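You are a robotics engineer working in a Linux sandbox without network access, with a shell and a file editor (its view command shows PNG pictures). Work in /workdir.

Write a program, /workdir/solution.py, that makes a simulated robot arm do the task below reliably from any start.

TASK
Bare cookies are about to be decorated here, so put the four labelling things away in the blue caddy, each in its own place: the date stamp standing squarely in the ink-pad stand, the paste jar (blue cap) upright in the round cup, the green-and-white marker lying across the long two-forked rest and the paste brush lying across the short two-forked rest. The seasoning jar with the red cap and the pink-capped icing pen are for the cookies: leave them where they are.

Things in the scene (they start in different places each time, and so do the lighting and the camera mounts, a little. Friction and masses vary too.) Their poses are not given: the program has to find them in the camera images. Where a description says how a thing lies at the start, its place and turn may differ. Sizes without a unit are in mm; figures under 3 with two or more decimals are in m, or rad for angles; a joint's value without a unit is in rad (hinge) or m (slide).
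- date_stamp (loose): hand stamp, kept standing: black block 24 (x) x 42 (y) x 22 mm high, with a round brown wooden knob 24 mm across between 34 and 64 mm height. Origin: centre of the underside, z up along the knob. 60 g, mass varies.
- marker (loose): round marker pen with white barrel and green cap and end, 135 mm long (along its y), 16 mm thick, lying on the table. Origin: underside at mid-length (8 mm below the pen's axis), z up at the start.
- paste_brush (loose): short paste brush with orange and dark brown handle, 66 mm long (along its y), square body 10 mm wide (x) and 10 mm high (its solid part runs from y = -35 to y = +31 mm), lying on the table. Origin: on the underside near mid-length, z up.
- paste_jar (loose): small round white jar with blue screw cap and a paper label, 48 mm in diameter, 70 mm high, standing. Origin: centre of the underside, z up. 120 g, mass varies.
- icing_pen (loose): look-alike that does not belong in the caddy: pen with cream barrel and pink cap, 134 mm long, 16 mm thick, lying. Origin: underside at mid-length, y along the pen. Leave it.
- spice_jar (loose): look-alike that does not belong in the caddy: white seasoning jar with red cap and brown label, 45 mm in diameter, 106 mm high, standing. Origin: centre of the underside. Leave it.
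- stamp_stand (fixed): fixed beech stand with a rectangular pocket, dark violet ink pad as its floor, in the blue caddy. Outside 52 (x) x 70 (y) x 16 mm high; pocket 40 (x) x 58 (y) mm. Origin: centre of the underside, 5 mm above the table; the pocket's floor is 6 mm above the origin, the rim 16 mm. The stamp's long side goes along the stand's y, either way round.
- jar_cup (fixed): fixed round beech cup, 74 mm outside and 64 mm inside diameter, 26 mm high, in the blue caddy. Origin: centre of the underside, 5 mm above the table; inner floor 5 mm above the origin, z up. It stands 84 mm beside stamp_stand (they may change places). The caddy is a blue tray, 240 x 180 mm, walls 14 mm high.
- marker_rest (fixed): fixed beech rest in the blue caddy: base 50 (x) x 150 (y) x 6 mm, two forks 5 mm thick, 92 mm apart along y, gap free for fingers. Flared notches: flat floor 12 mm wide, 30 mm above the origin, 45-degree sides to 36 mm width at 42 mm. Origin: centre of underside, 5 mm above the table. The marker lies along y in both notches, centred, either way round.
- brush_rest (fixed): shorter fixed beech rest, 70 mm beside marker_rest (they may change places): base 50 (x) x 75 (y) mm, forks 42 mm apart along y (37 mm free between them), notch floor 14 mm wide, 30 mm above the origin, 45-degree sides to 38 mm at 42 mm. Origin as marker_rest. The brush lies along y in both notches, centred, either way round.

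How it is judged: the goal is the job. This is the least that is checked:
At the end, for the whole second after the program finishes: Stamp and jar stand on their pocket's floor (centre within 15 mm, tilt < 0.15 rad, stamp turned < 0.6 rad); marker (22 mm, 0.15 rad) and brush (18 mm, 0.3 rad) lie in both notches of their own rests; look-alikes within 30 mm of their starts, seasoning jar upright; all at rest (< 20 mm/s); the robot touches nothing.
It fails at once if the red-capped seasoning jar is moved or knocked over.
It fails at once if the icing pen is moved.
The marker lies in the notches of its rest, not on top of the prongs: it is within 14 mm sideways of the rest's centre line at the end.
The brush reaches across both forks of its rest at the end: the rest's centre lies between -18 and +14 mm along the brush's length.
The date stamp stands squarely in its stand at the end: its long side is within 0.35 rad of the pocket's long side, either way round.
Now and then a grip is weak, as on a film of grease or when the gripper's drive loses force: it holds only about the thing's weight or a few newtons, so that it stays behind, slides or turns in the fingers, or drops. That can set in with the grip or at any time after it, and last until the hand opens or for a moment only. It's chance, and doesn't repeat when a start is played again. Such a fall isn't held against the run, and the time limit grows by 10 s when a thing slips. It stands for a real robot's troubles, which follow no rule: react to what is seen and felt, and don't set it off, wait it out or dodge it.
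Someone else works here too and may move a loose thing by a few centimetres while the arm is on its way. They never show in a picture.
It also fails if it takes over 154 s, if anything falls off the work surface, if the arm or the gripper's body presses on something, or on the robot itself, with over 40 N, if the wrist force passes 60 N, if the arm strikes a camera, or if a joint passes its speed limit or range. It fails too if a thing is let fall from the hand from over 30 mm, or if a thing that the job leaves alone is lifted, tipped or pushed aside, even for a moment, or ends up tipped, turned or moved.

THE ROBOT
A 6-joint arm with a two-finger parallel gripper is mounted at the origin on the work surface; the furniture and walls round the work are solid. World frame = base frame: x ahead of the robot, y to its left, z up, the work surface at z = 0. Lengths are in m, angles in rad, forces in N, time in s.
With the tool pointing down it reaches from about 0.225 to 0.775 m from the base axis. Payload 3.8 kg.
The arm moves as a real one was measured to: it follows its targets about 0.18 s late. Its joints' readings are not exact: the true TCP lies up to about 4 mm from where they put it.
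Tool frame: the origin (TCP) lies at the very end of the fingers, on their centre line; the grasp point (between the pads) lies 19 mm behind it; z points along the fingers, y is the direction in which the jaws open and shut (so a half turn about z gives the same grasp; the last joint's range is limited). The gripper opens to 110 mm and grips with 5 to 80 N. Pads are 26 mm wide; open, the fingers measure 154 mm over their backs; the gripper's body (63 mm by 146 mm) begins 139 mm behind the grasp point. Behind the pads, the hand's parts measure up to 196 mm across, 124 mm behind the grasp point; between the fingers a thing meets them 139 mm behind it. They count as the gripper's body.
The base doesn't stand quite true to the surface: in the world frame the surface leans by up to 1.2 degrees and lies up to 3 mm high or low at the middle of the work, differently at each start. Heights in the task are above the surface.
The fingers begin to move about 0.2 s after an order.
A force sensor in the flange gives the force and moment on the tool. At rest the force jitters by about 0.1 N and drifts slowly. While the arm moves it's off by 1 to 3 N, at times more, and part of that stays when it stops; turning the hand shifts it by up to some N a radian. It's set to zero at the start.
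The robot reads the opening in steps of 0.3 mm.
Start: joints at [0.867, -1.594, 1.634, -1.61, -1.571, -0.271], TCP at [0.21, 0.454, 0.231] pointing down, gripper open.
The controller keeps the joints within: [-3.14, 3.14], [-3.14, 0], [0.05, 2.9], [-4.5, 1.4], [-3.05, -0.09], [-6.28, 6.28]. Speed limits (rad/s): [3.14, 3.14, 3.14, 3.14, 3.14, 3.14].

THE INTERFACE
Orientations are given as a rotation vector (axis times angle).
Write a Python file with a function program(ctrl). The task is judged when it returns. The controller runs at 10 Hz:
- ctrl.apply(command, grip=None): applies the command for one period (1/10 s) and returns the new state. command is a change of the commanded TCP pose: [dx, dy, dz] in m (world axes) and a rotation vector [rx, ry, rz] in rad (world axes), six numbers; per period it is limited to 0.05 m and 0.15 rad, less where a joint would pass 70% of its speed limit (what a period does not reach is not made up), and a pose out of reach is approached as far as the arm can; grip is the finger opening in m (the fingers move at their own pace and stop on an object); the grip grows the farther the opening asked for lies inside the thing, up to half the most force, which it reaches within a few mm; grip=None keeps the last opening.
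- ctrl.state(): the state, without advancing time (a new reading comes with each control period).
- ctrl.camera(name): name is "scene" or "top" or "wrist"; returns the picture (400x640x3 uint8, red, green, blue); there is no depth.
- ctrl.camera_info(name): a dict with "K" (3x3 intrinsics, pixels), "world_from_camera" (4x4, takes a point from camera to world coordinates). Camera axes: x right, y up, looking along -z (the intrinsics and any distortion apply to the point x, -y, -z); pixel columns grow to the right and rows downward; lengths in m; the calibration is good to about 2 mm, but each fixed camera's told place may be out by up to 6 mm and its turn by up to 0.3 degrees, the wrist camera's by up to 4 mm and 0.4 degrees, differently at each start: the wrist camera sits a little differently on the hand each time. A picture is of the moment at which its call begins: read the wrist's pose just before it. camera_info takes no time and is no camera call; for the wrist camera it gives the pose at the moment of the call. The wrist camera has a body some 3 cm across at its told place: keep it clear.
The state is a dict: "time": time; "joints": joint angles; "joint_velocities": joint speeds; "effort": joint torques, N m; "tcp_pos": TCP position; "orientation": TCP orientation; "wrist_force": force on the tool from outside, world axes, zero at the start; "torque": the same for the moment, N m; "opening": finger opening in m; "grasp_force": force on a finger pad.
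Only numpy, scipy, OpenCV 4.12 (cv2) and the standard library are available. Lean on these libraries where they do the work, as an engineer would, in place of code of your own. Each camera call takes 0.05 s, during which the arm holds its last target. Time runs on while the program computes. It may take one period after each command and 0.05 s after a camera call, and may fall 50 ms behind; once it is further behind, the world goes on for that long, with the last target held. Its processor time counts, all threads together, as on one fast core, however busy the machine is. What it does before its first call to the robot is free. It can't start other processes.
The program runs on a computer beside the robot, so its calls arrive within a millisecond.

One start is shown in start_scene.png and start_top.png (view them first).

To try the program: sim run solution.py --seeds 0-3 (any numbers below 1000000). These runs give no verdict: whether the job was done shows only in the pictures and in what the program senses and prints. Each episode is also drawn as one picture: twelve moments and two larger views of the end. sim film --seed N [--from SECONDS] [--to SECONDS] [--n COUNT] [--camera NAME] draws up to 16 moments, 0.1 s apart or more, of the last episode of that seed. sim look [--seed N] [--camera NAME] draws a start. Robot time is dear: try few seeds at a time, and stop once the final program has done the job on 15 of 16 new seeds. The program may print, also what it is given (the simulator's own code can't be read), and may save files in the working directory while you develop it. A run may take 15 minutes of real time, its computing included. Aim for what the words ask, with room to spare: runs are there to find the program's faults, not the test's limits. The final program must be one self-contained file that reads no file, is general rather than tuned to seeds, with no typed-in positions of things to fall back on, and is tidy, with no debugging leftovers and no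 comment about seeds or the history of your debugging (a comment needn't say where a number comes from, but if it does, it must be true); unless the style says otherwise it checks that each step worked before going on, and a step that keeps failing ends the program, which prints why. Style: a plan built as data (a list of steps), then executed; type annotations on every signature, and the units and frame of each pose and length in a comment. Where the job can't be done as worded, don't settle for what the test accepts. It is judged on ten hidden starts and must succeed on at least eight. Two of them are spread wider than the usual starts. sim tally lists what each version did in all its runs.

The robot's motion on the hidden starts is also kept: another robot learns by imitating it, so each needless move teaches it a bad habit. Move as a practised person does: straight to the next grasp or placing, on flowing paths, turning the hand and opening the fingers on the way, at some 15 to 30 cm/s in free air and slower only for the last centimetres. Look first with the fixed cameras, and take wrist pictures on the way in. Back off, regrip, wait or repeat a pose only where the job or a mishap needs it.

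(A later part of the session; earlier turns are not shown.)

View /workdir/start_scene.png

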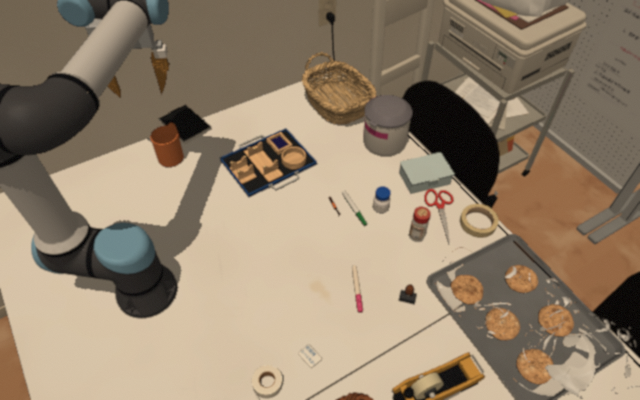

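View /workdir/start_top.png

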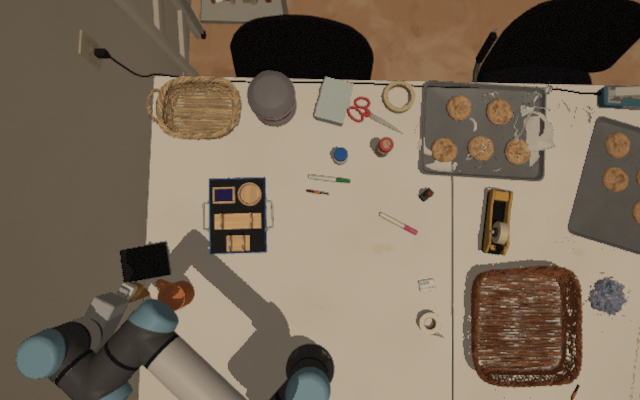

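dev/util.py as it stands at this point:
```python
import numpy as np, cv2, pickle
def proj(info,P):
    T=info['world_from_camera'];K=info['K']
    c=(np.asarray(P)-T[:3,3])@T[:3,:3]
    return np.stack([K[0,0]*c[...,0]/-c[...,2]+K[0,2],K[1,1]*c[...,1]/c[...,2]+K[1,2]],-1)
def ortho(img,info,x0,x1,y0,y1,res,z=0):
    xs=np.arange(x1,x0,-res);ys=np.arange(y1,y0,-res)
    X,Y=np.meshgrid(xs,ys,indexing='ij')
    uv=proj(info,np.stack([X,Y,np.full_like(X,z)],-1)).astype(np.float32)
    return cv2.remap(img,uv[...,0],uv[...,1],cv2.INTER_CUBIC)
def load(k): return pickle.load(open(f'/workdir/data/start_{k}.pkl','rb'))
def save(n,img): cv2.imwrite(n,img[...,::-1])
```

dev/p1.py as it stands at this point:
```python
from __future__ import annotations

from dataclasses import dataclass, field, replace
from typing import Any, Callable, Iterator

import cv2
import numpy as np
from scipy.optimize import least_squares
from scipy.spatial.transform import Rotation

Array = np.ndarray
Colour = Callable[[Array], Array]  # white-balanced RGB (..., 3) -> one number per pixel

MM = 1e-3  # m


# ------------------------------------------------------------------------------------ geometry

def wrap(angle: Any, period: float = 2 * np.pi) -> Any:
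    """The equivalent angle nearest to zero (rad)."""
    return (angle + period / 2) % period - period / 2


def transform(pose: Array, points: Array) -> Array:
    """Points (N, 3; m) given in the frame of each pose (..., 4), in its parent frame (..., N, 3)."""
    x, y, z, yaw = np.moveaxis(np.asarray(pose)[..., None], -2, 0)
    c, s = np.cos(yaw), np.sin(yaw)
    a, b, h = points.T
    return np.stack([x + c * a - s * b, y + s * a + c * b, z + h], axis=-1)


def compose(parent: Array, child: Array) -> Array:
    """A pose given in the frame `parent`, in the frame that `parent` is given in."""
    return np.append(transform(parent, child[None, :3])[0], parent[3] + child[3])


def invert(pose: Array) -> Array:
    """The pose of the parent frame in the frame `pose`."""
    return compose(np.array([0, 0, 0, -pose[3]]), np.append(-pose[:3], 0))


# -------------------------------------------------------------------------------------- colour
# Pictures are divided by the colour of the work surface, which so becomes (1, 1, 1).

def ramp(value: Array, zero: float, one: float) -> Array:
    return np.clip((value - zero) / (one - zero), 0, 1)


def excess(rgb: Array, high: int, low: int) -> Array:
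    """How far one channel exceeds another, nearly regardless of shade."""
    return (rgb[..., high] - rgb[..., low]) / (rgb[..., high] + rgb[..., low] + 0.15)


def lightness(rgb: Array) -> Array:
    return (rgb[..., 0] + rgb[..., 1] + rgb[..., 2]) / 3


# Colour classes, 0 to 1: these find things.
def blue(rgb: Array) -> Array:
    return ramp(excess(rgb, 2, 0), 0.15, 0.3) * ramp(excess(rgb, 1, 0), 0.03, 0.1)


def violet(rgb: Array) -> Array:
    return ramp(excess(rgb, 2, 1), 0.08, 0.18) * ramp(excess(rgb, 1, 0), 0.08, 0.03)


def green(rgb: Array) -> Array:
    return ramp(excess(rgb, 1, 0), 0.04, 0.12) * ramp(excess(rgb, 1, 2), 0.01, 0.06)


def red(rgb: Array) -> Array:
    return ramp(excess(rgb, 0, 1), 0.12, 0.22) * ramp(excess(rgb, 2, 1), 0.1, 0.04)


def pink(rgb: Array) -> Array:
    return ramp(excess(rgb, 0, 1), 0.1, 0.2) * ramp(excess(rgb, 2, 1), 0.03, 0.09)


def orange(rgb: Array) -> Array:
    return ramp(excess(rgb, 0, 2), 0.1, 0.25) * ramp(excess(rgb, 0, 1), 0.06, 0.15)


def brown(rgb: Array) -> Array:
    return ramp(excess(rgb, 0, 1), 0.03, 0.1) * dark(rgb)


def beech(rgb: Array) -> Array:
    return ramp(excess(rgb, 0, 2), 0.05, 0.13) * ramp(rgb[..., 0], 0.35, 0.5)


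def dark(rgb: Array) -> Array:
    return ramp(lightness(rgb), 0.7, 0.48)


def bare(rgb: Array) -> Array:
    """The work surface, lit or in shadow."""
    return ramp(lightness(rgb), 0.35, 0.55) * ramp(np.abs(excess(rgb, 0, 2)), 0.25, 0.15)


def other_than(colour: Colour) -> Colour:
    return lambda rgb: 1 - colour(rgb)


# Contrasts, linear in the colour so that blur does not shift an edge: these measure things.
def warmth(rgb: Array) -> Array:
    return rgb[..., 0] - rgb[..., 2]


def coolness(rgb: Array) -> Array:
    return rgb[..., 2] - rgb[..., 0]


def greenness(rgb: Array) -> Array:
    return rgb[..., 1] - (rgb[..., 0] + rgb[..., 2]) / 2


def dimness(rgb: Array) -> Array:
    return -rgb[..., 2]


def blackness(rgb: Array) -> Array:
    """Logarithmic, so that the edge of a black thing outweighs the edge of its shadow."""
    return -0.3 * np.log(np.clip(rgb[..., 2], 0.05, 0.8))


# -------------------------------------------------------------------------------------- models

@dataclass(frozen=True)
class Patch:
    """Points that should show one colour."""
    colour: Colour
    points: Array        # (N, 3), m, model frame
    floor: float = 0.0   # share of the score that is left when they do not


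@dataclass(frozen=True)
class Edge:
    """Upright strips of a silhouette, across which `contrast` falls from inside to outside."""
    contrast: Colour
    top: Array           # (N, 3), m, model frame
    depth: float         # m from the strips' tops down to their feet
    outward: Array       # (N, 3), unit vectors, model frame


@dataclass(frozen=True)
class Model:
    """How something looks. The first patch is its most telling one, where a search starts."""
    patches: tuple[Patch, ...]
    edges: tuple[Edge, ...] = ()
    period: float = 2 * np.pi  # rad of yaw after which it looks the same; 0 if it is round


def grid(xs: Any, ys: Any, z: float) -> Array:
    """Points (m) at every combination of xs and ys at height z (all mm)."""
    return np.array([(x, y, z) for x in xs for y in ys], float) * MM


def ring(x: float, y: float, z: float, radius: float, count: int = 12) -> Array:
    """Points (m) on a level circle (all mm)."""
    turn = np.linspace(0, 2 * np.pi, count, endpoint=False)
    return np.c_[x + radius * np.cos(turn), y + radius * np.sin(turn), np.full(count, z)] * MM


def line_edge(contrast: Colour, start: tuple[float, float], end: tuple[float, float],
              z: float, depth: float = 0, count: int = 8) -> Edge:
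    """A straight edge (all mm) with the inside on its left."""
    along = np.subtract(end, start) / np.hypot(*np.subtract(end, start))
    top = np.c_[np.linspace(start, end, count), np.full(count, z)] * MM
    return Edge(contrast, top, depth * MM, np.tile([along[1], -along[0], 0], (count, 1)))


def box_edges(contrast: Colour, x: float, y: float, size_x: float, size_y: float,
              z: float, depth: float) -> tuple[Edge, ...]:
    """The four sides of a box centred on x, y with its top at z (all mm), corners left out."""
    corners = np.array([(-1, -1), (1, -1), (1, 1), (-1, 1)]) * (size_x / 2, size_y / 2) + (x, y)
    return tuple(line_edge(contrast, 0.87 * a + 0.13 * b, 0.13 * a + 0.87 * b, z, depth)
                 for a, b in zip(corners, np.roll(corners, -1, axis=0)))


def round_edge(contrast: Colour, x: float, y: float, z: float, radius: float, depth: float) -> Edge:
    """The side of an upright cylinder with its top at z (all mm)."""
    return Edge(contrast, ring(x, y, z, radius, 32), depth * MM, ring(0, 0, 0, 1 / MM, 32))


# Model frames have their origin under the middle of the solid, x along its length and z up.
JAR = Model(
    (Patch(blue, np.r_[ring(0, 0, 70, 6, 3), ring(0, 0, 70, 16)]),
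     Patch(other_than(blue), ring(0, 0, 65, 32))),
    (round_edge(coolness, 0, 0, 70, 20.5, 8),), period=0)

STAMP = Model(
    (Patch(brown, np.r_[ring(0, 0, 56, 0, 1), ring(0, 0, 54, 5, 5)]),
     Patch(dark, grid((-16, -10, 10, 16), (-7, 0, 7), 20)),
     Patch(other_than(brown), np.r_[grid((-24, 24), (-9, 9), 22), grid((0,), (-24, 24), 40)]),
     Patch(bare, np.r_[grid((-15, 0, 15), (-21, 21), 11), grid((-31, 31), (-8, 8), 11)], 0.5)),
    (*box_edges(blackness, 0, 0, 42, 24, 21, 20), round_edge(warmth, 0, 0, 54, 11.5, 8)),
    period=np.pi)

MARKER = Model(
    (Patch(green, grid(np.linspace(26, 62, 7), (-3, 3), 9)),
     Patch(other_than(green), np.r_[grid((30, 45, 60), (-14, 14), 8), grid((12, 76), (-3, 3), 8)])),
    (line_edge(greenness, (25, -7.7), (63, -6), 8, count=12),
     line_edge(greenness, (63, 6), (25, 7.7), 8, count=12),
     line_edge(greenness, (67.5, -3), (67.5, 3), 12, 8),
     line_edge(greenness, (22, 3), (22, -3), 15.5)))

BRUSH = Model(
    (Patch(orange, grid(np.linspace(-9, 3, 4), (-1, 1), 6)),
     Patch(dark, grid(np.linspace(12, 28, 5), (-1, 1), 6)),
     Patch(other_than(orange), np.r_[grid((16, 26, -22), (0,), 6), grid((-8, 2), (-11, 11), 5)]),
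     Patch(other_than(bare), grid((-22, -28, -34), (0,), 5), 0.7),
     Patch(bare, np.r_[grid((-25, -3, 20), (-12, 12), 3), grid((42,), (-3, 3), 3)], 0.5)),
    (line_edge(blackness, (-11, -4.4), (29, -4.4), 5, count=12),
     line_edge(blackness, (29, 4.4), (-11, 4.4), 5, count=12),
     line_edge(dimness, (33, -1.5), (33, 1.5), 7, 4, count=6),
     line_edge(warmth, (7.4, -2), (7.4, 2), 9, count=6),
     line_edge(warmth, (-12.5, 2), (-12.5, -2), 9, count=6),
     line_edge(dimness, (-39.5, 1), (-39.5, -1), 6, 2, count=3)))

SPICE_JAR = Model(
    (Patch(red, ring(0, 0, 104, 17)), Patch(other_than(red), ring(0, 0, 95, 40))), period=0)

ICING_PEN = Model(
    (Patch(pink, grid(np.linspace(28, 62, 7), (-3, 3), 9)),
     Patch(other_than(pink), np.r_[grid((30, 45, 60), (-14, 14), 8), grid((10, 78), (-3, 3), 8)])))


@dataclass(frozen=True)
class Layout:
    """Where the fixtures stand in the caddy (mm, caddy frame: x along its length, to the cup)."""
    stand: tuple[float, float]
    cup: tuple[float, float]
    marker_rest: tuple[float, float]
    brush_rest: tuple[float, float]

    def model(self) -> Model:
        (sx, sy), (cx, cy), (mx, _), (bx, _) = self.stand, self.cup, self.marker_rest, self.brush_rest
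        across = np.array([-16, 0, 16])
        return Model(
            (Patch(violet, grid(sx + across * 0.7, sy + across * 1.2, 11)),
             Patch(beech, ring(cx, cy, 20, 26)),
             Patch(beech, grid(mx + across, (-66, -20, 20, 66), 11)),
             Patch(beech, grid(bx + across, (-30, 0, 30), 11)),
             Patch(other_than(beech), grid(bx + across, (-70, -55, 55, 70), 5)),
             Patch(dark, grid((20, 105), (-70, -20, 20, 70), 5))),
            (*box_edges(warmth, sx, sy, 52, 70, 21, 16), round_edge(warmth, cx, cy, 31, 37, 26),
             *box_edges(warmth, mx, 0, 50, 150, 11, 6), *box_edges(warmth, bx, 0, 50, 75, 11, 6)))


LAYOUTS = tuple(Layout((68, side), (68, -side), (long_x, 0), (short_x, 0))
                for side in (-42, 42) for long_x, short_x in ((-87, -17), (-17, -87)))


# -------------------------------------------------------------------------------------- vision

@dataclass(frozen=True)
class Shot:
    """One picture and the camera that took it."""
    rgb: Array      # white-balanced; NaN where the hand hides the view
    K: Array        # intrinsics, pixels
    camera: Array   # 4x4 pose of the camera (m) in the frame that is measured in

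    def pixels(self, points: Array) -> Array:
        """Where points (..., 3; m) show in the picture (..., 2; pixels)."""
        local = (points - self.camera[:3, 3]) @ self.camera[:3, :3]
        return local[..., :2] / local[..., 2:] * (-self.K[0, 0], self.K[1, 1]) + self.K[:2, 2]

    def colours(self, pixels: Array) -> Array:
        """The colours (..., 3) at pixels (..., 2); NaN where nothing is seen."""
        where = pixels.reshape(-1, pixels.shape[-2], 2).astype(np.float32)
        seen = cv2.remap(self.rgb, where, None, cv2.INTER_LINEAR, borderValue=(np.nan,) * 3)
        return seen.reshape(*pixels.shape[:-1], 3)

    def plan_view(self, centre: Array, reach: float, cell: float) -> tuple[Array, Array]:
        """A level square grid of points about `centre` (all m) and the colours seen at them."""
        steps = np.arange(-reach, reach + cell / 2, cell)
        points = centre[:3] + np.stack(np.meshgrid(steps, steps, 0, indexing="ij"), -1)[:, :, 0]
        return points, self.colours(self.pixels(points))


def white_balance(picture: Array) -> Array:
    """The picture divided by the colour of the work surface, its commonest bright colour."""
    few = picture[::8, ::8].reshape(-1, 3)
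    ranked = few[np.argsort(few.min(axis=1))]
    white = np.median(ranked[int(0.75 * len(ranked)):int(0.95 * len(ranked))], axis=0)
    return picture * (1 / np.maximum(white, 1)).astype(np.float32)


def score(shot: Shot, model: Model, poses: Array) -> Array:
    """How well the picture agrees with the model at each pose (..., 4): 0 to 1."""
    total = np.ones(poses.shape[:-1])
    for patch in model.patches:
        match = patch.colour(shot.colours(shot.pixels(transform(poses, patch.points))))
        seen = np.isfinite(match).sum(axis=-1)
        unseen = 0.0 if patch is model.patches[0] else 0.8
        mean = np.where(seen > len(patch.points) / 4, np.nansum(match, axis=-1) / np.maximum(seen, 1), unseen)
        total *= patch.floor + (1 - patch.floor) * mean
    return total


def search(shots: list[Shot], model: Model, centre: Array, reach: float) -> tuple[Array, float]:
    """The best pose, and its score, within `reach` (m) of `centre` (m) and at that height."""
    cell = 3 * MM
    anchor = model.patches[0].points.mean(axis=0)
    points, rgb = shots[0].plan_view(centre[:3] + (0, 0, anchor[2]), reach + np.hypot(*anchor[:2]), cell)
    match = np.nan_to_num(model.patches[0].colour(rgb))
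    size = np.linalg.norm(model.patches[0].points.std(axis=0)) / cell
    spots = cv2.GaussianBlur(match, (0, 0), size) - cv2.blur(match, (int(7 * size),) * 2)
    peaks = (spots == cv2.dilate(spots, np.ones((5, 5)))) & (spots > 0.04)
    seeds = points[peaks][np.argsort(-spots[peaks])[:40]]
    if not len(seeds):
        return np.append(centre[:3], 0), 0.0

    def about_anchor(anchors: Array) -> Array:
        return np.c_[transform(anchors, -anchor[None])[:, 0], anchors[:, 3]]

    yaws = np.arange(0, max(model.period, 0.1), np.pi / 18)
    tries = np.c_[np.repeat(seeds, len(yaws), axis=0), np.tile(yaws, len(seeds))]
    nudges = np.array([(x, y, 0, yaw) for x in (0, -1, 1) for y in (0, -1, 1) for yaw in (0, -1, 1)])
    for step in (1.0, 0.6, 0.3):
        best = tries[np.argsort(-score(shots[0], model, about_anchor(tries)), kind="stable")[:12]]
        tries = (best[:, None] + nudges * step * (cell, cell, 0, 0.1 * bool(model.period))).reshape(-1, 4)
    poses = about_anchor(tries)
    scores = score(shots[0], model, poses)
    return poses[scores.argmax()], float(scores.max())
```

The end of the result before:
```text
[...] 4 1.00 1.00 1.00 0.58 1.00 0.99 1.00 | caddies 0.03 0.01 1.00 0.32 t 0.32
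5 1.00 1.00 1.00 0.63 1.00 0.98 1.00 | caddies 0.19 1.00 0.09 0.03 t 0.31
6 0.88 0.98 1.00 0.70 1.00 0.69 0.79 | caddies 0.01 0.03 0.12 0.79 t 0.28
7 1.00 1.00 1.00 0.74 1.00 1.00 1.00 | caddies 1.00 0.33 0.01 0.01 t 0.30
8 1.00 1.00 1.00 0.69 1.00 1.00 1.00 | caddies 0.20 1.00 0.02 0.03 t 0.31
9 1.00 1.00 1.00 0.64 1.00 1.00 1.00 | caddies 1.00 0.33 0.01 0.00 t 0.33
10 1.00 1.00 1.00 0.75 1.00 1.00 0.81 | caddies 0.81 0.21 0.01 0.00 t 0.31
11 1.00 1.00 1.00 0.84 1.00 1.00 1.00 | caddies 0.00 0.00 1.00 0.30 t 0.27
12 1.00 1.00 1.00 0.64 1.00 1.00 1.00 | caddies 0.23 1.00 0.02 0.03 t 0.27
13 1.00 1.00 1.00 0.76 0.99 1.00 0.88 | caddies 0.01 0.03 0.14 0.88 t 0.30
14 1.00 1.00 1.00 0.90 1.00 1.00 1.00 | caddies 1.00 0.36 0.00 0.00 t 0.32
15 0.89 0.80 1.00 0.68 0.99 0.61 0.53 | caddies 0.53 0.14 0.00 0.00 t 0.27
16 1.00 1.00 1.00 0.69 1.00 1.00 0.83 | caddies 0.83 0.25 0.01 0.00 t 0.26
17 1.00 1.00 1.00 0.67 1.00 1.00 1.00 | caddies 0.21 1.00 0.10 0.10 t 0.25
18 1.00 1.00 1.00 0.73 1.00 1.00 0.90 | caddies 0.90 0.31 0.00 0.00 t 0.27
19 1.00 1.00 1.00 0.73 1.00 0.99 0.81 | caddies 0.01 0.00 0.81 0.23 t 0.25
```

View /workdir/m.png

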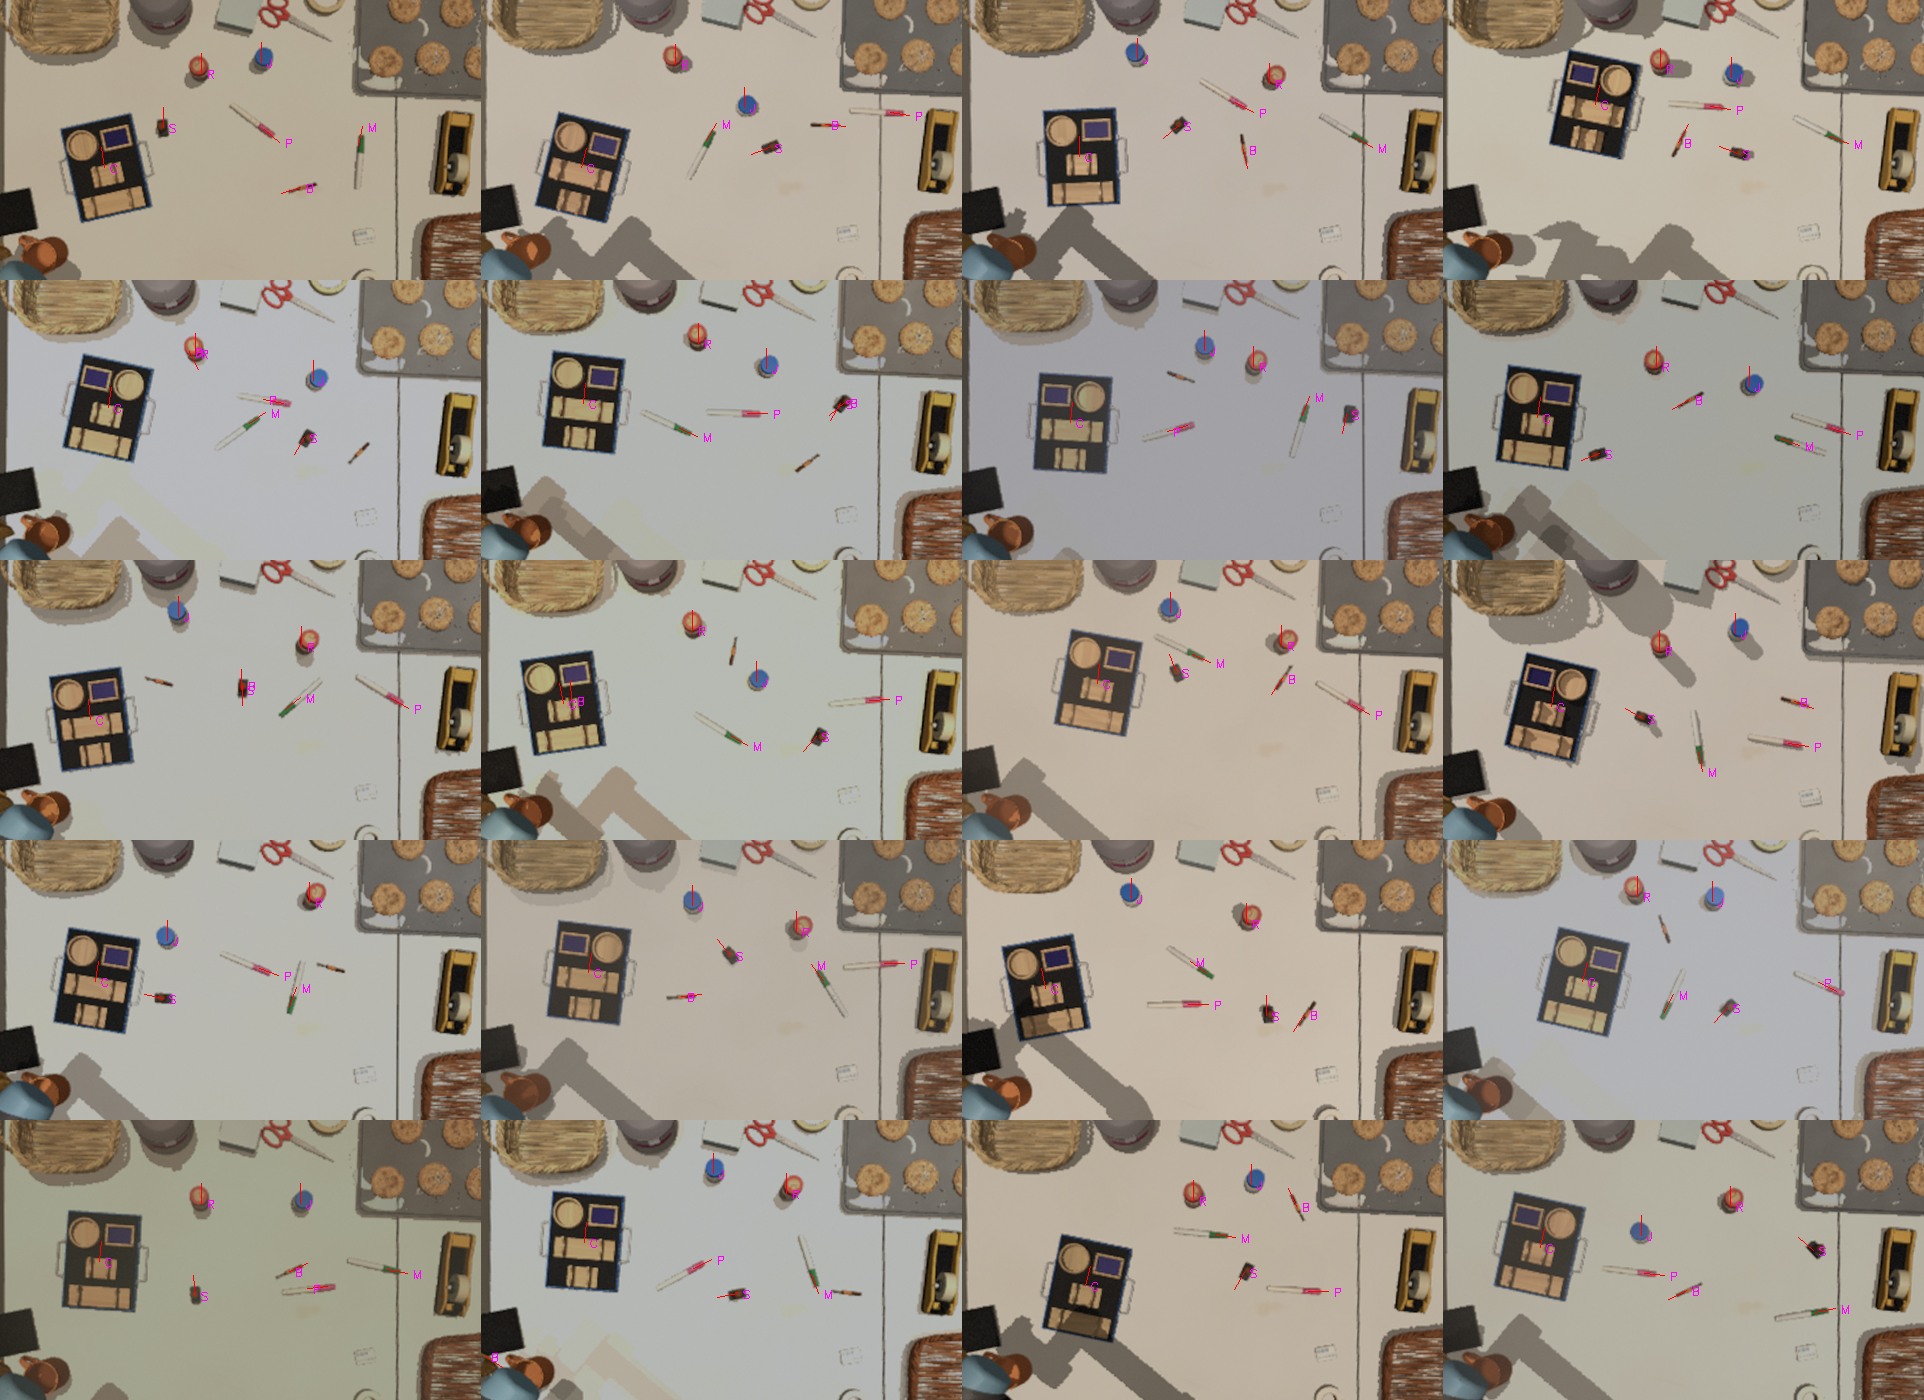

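```bash
cd /workdir/dev; python3 - <<'E'
s=open('p1.py').read()
s=s[:s.index('def search(')]
s=s.replace('''    return ramp(lightness(rgb), 0.35, 0.55) * ramp(np.abs(excess(rgb, 0, 2)), 0.25, 0.15)''','''    return ramp(lightness(rgb), 0.38, 0.62) * ramp(np.abs(excess(rgb, 0, 2)), 0.2, 0.1)''')
s=s.replace('''     Patch(bare, np.r_[grid((-25, -3, 20), (-12, 12), 3), grid((42,), (-3, 3), 3)], 0.5)),''','''     Patch(bare, grid((-28, -15, -3, 10, 25), (-10,), 3), 0.5),
     Patch(bare, grid((-28, -15, -3, 10, 25), (10,), 3), 0.5)),''')
s=s.replace('''     Patch(other_than(bare), grid((-22, -28, -34), (0,), 5), 0.7),''','''     Patch(dark, grid((-22, -28, -34), (0,), 5), 0.7),''')
s=s.replace("return ramp(lightness(rgb), 0.7, 0.48)","return ramp(lightness(rgb), 0.78, 0.5)")
s=s.replace("    period: float = 2 * np.pi  # rad of yaw after which it looks the same; 0 if it is round\n","    period: float = 2 * np.pi  # rad of yaw after which it looks the same; 0 if it is round\n    barrel: bool = False       # a pen, whose pale barrel runs from x = +15 to -60 mm\n")
s=s.replace("(22, 3), (22, -3), 15.5)))","(22, 3), (22, -3), 15.5)), barrel=True)")
s=s.replace("grid((10, 78), (-3, 3), 8)])))","grid((10, 78), (-3, 3), 8)])),\n    barrel=True)")
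s+='''def search(shot: Shot, model: Model, centre: Array, reach: float) -> list[tuple[float, Array]]:
    """Likely (score, pose) pairs, best first, within `reach` (m) of `centre` (m), at its height."""
    cell = 3 * MM
    anchor = model.patches[0].points.mean(axis=0)
    points, rgb = shot.plan_view(centre[:3] + (0, 0, anchor[2]), reach + np.hypot(*anchor[:2]), cell)
    match = np.nan_to_num(model.patches[0].colour(rgb))
    size = np.linalg.norm(model.patches[0].points.std(axis=0)) / cell
    spots = cv2.GaussianBlur(match, (0, 0), size) - cv2.blur(match, (int(7 * size) | 1,) * 2)
    peaks = (spots == cv2.dilate(spots, np.ones((5, 5)))) & (spots > 0.04)
    clear = cv2.blur(np.nan_to_num(bare(rgb)), (21, 21))
    seeds = points[peaks][np.argsort(-(spots * (0.05 + clear ** 2))[peaks])[:30]]
    if not len(seeds):
        return []

    def about_anchor(tries: Array) -> Array:
        return np.concatenate([transform(tries, -anchor[None])[..., 0, :], tries[..., 3:]], axis=-1)

    def best_of(tries: Array) -> tuple[Array, Array]:
        """For each row of tries, its best few blended into one, and its top score."""
        scores = score(shot, model, about_anchor(tries))
        order = np.argsort(-scores.max(axis=1))[:5]
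        return tries[order, scores[order].argmax(axis=1)], scores[order].max(axis=1)

    turns = np.arange(0, max(model.period, 0.1), np.pi / 18)[:, None] * (0, 0, 0, 1)
    best, scores = best_of(np.pad(seeds, ((0, 0), (0, 1)))[:, None] + turns)
    nudges = np.array([(x, y, 0, yaw) for x in (0, -1, 1) for y in (0, -1, 1) for yaw in (0, -1, 1)])
    for step in (1.0, 0.6, 0.3):
        best, scores = best_of(best[:, None] + nudges * step * (cell, cell, 0, 0.1 * bool(model.period)))
    return list(zip(scores.tolist(), about_anchor(best)))


def barrel_contrast(shot: Shot, pose: Array) -> float:
    """How strongly a pale barrel stands out along a pen's pose: shading that runs its whole length."""
    xs, ys = np.linspace(-55, 15, 15), np.linspace(-16, 16, 17)
    best = 0.0
    for swing in (-0.06, 0, 0.06):
        turned = compose(pose, compose(np.array([0.045, 0, 0, swing]), np.array([-0.045, 0, 0, 0])))
        shade = lightness(shot.colours(shot.pixels(transform(turned, grid(xs, ys, 8)))))
        slopes = np.nan_to_num(np.diff(np.log(shade + 0.05).reshape(len(xs), len(ys)), axis=1))
        best = max(best, float(np.abs(np.median(slopes, axis=0)).sum()))
    return best


def face_pen(shots: list[Shot], poses: list[Array]) -> Array:
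    flip = np.array([0.0895, 0, 0, np.pi])
    a = sum(barrel_contrast(s, p) for s, p in zip(shots, poses))
    b = sum(barrel_contrast(s, compose(p, flip)) for s, p in zip(shots, poses))
    return (poses[0] if a > b else compose(poses[0], flip)), a, b


@dataclass(frozen=True)
class Crossings:
    """Where a model's edges were found in a picture."""
    points: Array    # (N, 3), m, model frame
    pixels: Array    # (N, 2), where each was found
    normals: Array   # (N, 2), unit vectors across the edge in the picture
    weights: Array   # (N,), 1 / pixels; 0 where no edge was found

    def misfit(self, shot: Shot, pose: Array) -> Array:
        """Signed distances (pixels) from the edges of the model at `pose` to those found."""
        return ((shot.pixels(transform(pose, self.points)) - self.pixels) * self.normals).sum(axis=1)

    def residuals(self, shot: Shot, pose: Array) -> Array:
        """Weighted misfits, flattened beyond a pixel or so that stray edges do not count."""
        misfit = self.misfit(shot, pose)
        return self.weights * np.sign(misfit) * np.sqrt(0.4 * np.log1p(misfit ** 2 / 0.4))


def find_edges(shot: Shot, edges: tuple[Edge, ...], pose: Array, span: float) -> Crossings:
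    """Look `span` pixels to either side of each edge for its steepest fall of contrast."""
    top = np.concatenate([edge.top for edge in edges])
    foot = np.concatenate([edge.top - (0, 0, edge.depth) for edge in edges])
    outward = np.concatenate([edge.outward for edge in edges])
    along = np.concatenate([np.gradient(edge.top, axis=0) for edge in edges])
    at_top, at_foot, beyond, ahead = shot.pixels(np.stack(
        [transform(pose, points) for points in (top, foot, top + outward * MM, top + along * 0.01)]))
    normals = (ahead - at_top)[:, ::-1] * (1, -1)
    normals *= np.sign((normals * (beyond - at_top)).sum(axis=1, keepdims=True))
    normals /= np.linalg.norm(normals, axis=1, keepdims=True) + 1e-12
    foot_shows = ((at_foot - at_top) * normals).sum(axis=1, keepdims=True) > 0
    start = np.where(foot_shows, at_foot, at_top)

    steps = np.arange(-round(span) - 2, round(span) + 3)
    rgb = shot.colours(start[:, None] + steps[:, None] * normals[:, None])
    parts = np.split(rgb, np.cumsum([len(edge.top) for edge in edges])[:-1])
    profile = np.concatenate([edge.contrast(part) for edge, part in zip(edges, parts)])
    fall = profile[:, :-2] - profile[:, 2:]
    nearness = np.exp(-0.5 * (steps[2:-2] / span) ** 2)
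    index = 1 + np.nan_to_num(fall[:, 1:-1] * nearness).argmax(axis=1)
    before, peak, after = (fall[np.arange(len(fall)), index + shift] for shift in (-1, 0, 1))
    found = (peak > 0.03) & (peak >= before) & (peak >= after) & np.isfinite(fall).all(axis=1)
    offset = steps[1:-1][index] + 0.5 * (before - after) / np.minimum(before - 2 * peak + after, -1e-6)
    weights = np.concatenate([np.full(len(edge.top), 4 / np.sqrt(min(len(edge.top), 8))) for edge in edges])
    return Crossings(np.where(foot_shows, foot, top), start + np.where(found, offset, 0)[:, None] * normals,
                     normals, weights * found)


@dataclass(frozen=True)
class Estimate:
    pose: Array        # x, y, z (m) and yaw (rad)
    covariance: Array  # 4x4, in the same units


def fit(shot: Shot, model: Model, start: Array, prior: Estimate) -> tuple[Estimate, float]:
    """Fit the model's edges from `start`; gives the new estimate and the share of edges that fit."""
    whiten = np.linalg.inv(np.linalg.cholesky(prior.covariance))
    pixels_per_mm = shot.K[0, 0] * MM / np.linalg.norm(shot.camera[:3, 3] - start[:3])
    pose = start
    for span in (max(5 * pixels_per_mm, 3), 3, 2):
        found = find_edges(shot, model.edges, pose, span)
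        solved = least_squares(lambda p: np.r_[found.residuals(shot, p), whiten @ (p - prior.pose)],
                               pose, x_scale=(MM, MM, MM, 0.02), method="lm", ftol=1e-3, max_nfev=60)
        pose = solved.x
    agree = np.mean((np.abs(found.misfit(shot, pose)) < 1.2) & (found.weights > 0))
    return Estimate(pose, np.linalg.inv(solved.jac.T @ solved.jac)), float(agree)
'''
open('p1.py','w').write(s)
E
cat > t1.py <<'E'
from p1 import *
import p1,util,time,sys
from util import load,save
def shot(d,c): return Shot(white_balance(d[c]),d[c+'_info']['K'],d[c+'_info']['world_from_camera'])
I=[]
C=np.array([.5,0,0])
def loc(s,s2,m):
    out=[]
    for sc,p in search(s,m,C,.55)[:3]:
        if sc<.1: continue
        r=search(s2,m,p,.025)
        s2c=r[0][0] if r else 0
        out.append((sc*(.4+.6*s2c),p,r[0][1] if r else p))
    out.sort(key=lambda r:-r[0])
    if not out: return 0,np.zeros(4),0,''
    sc,p,p2=out[0];ex=''
    if m.edges:
        e,a=fit(s,m,p,Estimate(p,np.diag([.01,.01,.001,.3])**2));p=e.pose; ex+='a%.1f'%a
    if m.barrel:
        p,a,b=face_pen([s],[p]); ex+=' (%.2f %.2f)'%(max(a,b),min(a,b))
    return sc,p,max([o[0] for o in out[1:] if np.linalg.norm(o[1][:2]-out[0][1][:2])>.03],default=0),ex
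for k in range(20):
    d=load(k); s=shot(d,'top');s2=shot(d,'scene'); t=time.process_time()
    o=util.ortho(d['top'],d['top_info'],0.15,0.85,-0.65,0.55,0.0025)
    res=[loc(s,s2,m) for m in (JAR,STAMP,MARKER,BRUSH,SPICE_JAR,ICING_PEN)]
    cs=[loc(s,s2,l.model()) for l in LAYOUTS]
    res.append(max(cs,key=lambda r:r[0]))
    for (sc,p,_,_),n in zip(res,'JSMBRPC'):
        u=np.array([(.55-p[1])/.0025,(.85-p[0])/.0025]);v=u-20*np.array([np.sin(p[3]),np.cos(p[3])])
        cv2.line(o,tuple(u.astype(int)),tuple(v.astype(int)),(255,0,0),1);cv2.putText(o,n,tuple(u.astype(int)+5),0,.4,(255,0,255))
    print(k,' | '.join('%.2f/%.2f %s'%(r[0],r[2],r[3]) for r in res),'t %.2f'%(time.process_time()-t))
    I.append(o)
save('../m.png',np.vstack([np.hstack(I[i:i+4]) for i in range(0,20,4)]))
E
python3 t1.py
```

View /workdir/m.png

```text
0 0.84/0.12 a1.0 | 0.97/0.64 a0.9 | 1.00/0.00 a0.8 (0.91 0.01) | 0.93/0.38 a0.9 | 0.81/0.26  | 1.00/0.40  (0.82 0.01) | 0.99/0.00 a0.9 t 0.52
1 1.00/0.06 a1.0 | 0.97/0.61 a0.7 | 0.98/0.00 a0.9 (0.54 0.00) | 0.87/0.33 a1.0 | 0.55/0.45  | 1.00/0.38  (0.39 0.01) | 0.71/0.00 a0.9 t 0.47
2 1.00/0.08 a1.0 | 0.97/0.55 a0.8 | 1.00/0.00 a0.9 (0.63 0.01) | 0.91/0.35 a1.0 | 0.65/0.53  | 1.00/0.22  (0.62 0.01) | 0.90/0.00 a0.9 t 0.50
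3 0.77/0.10 a1.0 | 0.91/0.62 a0.7 | 1.00/0.00 a0.9 (0.58 0.01) | 0.96/0.38 a0.9 | 0.62/0.48  | 1.00/0.28  (0.49 0.01) | 0.89/0.00 a0.9 t 0.41
4 1.00/0.10 a1.0 | 0.97/0.49 a0.9 | 1.00/0.00 a0.8 (0.44 0.01) | 0.78/0.28 a1.0 | 0.63/0.40  | 0.97/0.23  (0.42 0.00) | 0.74/0.00 a0.9 t 0.33
5 0.73/0.07 a1.0 | 0.97/0.41 a0.7 | 1.00/0.00 a0.9 (0.46 0.01) | 0.67/0.30 a1.0 | 0.64/0.54  | 0.98/0.22  (0.45 0.00) | 0.95/0.00 a0.9 t 0.31
6 0.88/0.00 a1.0 | 1.00/0.53 a0.6 | 1.00/0.00 a0.8 (0.46 0.01) | 0.75/0.25 a1.0 | 0.64/0.45  | 0.69/0.00  (0.42 0.01) | 0.71/0.00 a0.9 t 0.32
7 0.73/0.08 a1.0 | 0.97/0.53 a0.8 | 0.99/0.00 a0.8 (0.61 0.01) | 0.83/0.29 a1.0 | 0.62/0.36  | 1.00/0.15  (0.58 0.01) | 0.77/0.00 a0.9 t 0.33
8 0.78/0.09 a1.0 | 0.97/0.59 a0.9 | 1.00/0.00 a0.9 (0.54 0.01) | 0.82/0.36 a1.0 | 0.63/0.45  | 1.00/0.40  (0.75 0.01) | 0.87/0.00 a0.9 t 0.34
9 1.00/0.06 a1.0 | 0.97/0.54 a0.8 | 1.00/0.00 a0.9 (0.41 0.01) | 0.69/0.29 a1.0 | 0.64/0.52  | 0.99/0.23  (0.39 0.00) | 0.71/0.00 a0.9 t 0.33
10 1.00/0.05 a1.0 | 0.97/0.60 a0.8 | 0.93/0.00 a1.0 (0.48 0.01) | 0.87/0.26 a1.0 | 0.60/0.40  | 1.00/0.14  (0.55 0.01) | 0.49/0.00 a0.9 t 0.34
11 0.71/0.13 a1.0 | 0.91/0.62 a0.6 | 1.00/0.00 a0.9 (0.76 0.01) | 0.97/0.42 a1.0 | 0.66/0.56  | 1.00/0.44  (0.76 0.01) | 0.94/0.00 a0.9 t 0.51
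12 0.76/0.08 a1.0 | 0.95/0.52 a0.6 | 1.00/0.00 a0.9 (0.64 0.01) | 0.77/0.29 a1.0 | 0.64/0.63  | 1.00/0.34  (0.55 0.01) | 0.46/0.00 a0.9 t 0.48
13 0.66/0.06 a1.0 | 0.92/0.53 a0.8 | 1.00/0.00 a0.9 (0.64 0.01) | 0.97/0.26 a1.0 | 0.64/0.22  | 1.00/0.00  (0.52 0.01) | 0.79/0.00 a0.9 t 0.43
14 1.00/0.12 a1.0 | 0.94/0.61 a0.9 | 0.94/0.00 a0.9 (0.52 0.01) | 0.89/0.29 a1.0 | 0.58/0.55  | 1.00/0.30  (0.68 0.01) | 0.60/0.00 a0.9 t 0.48
15 0.72/0.00 a1.0 | 0.88/0.46 a0.7 | 1.00/0.00 a0.8 (0.38 0.00) | 0.79/0.20 a1.0 | 0.68/0.27  | 0.61/0.00  (0.42 0.01) | 0.50/0.00 a1.0 t 0.41
16 1.00/0.00 a1.0 | 0.97/0.45 a0.8 | 1.00/0.00 a0.8 (0.62 0.01) | 0.82/0.30 a1.0 | 0.63/0.34  | 1.00/0.00  (0.65 0.01) | 0.80/0.00 a0.9 t 0.46
17 1.00/0.10 a1.0 | 0.97/0.51 a0.8 | 0.93/0.00 a1.0 (0.71 0.00) | 0.77/0.31 a0.9 | 0.68/0.37  | 1.00/0.29  (0.42 0.00) | 0.86/0.00 a0.9 t 0.52
18 0.74/0.08 a1.0 | 0.97/0.62 a0.8 | 0.98/0.00 a0.9 (0.57 0.00) | 0.80/0.26 a1.0 | 0.64/0.56  | 1.00/0.36  (0.56 0.01) | 0.64/0.00 a0.9 t 0.53
19 0.83/0.00 a1.0 | 1.00/0.58 a0.7 | 1.00/0.00 a0.8 (0.64 0.01) | 0.93/0.33 a1.0 | 0.80/0.25  | 0.99/0.00  (0.51 0.01) | 0.74/0.00 a0.9 t 0.48
```

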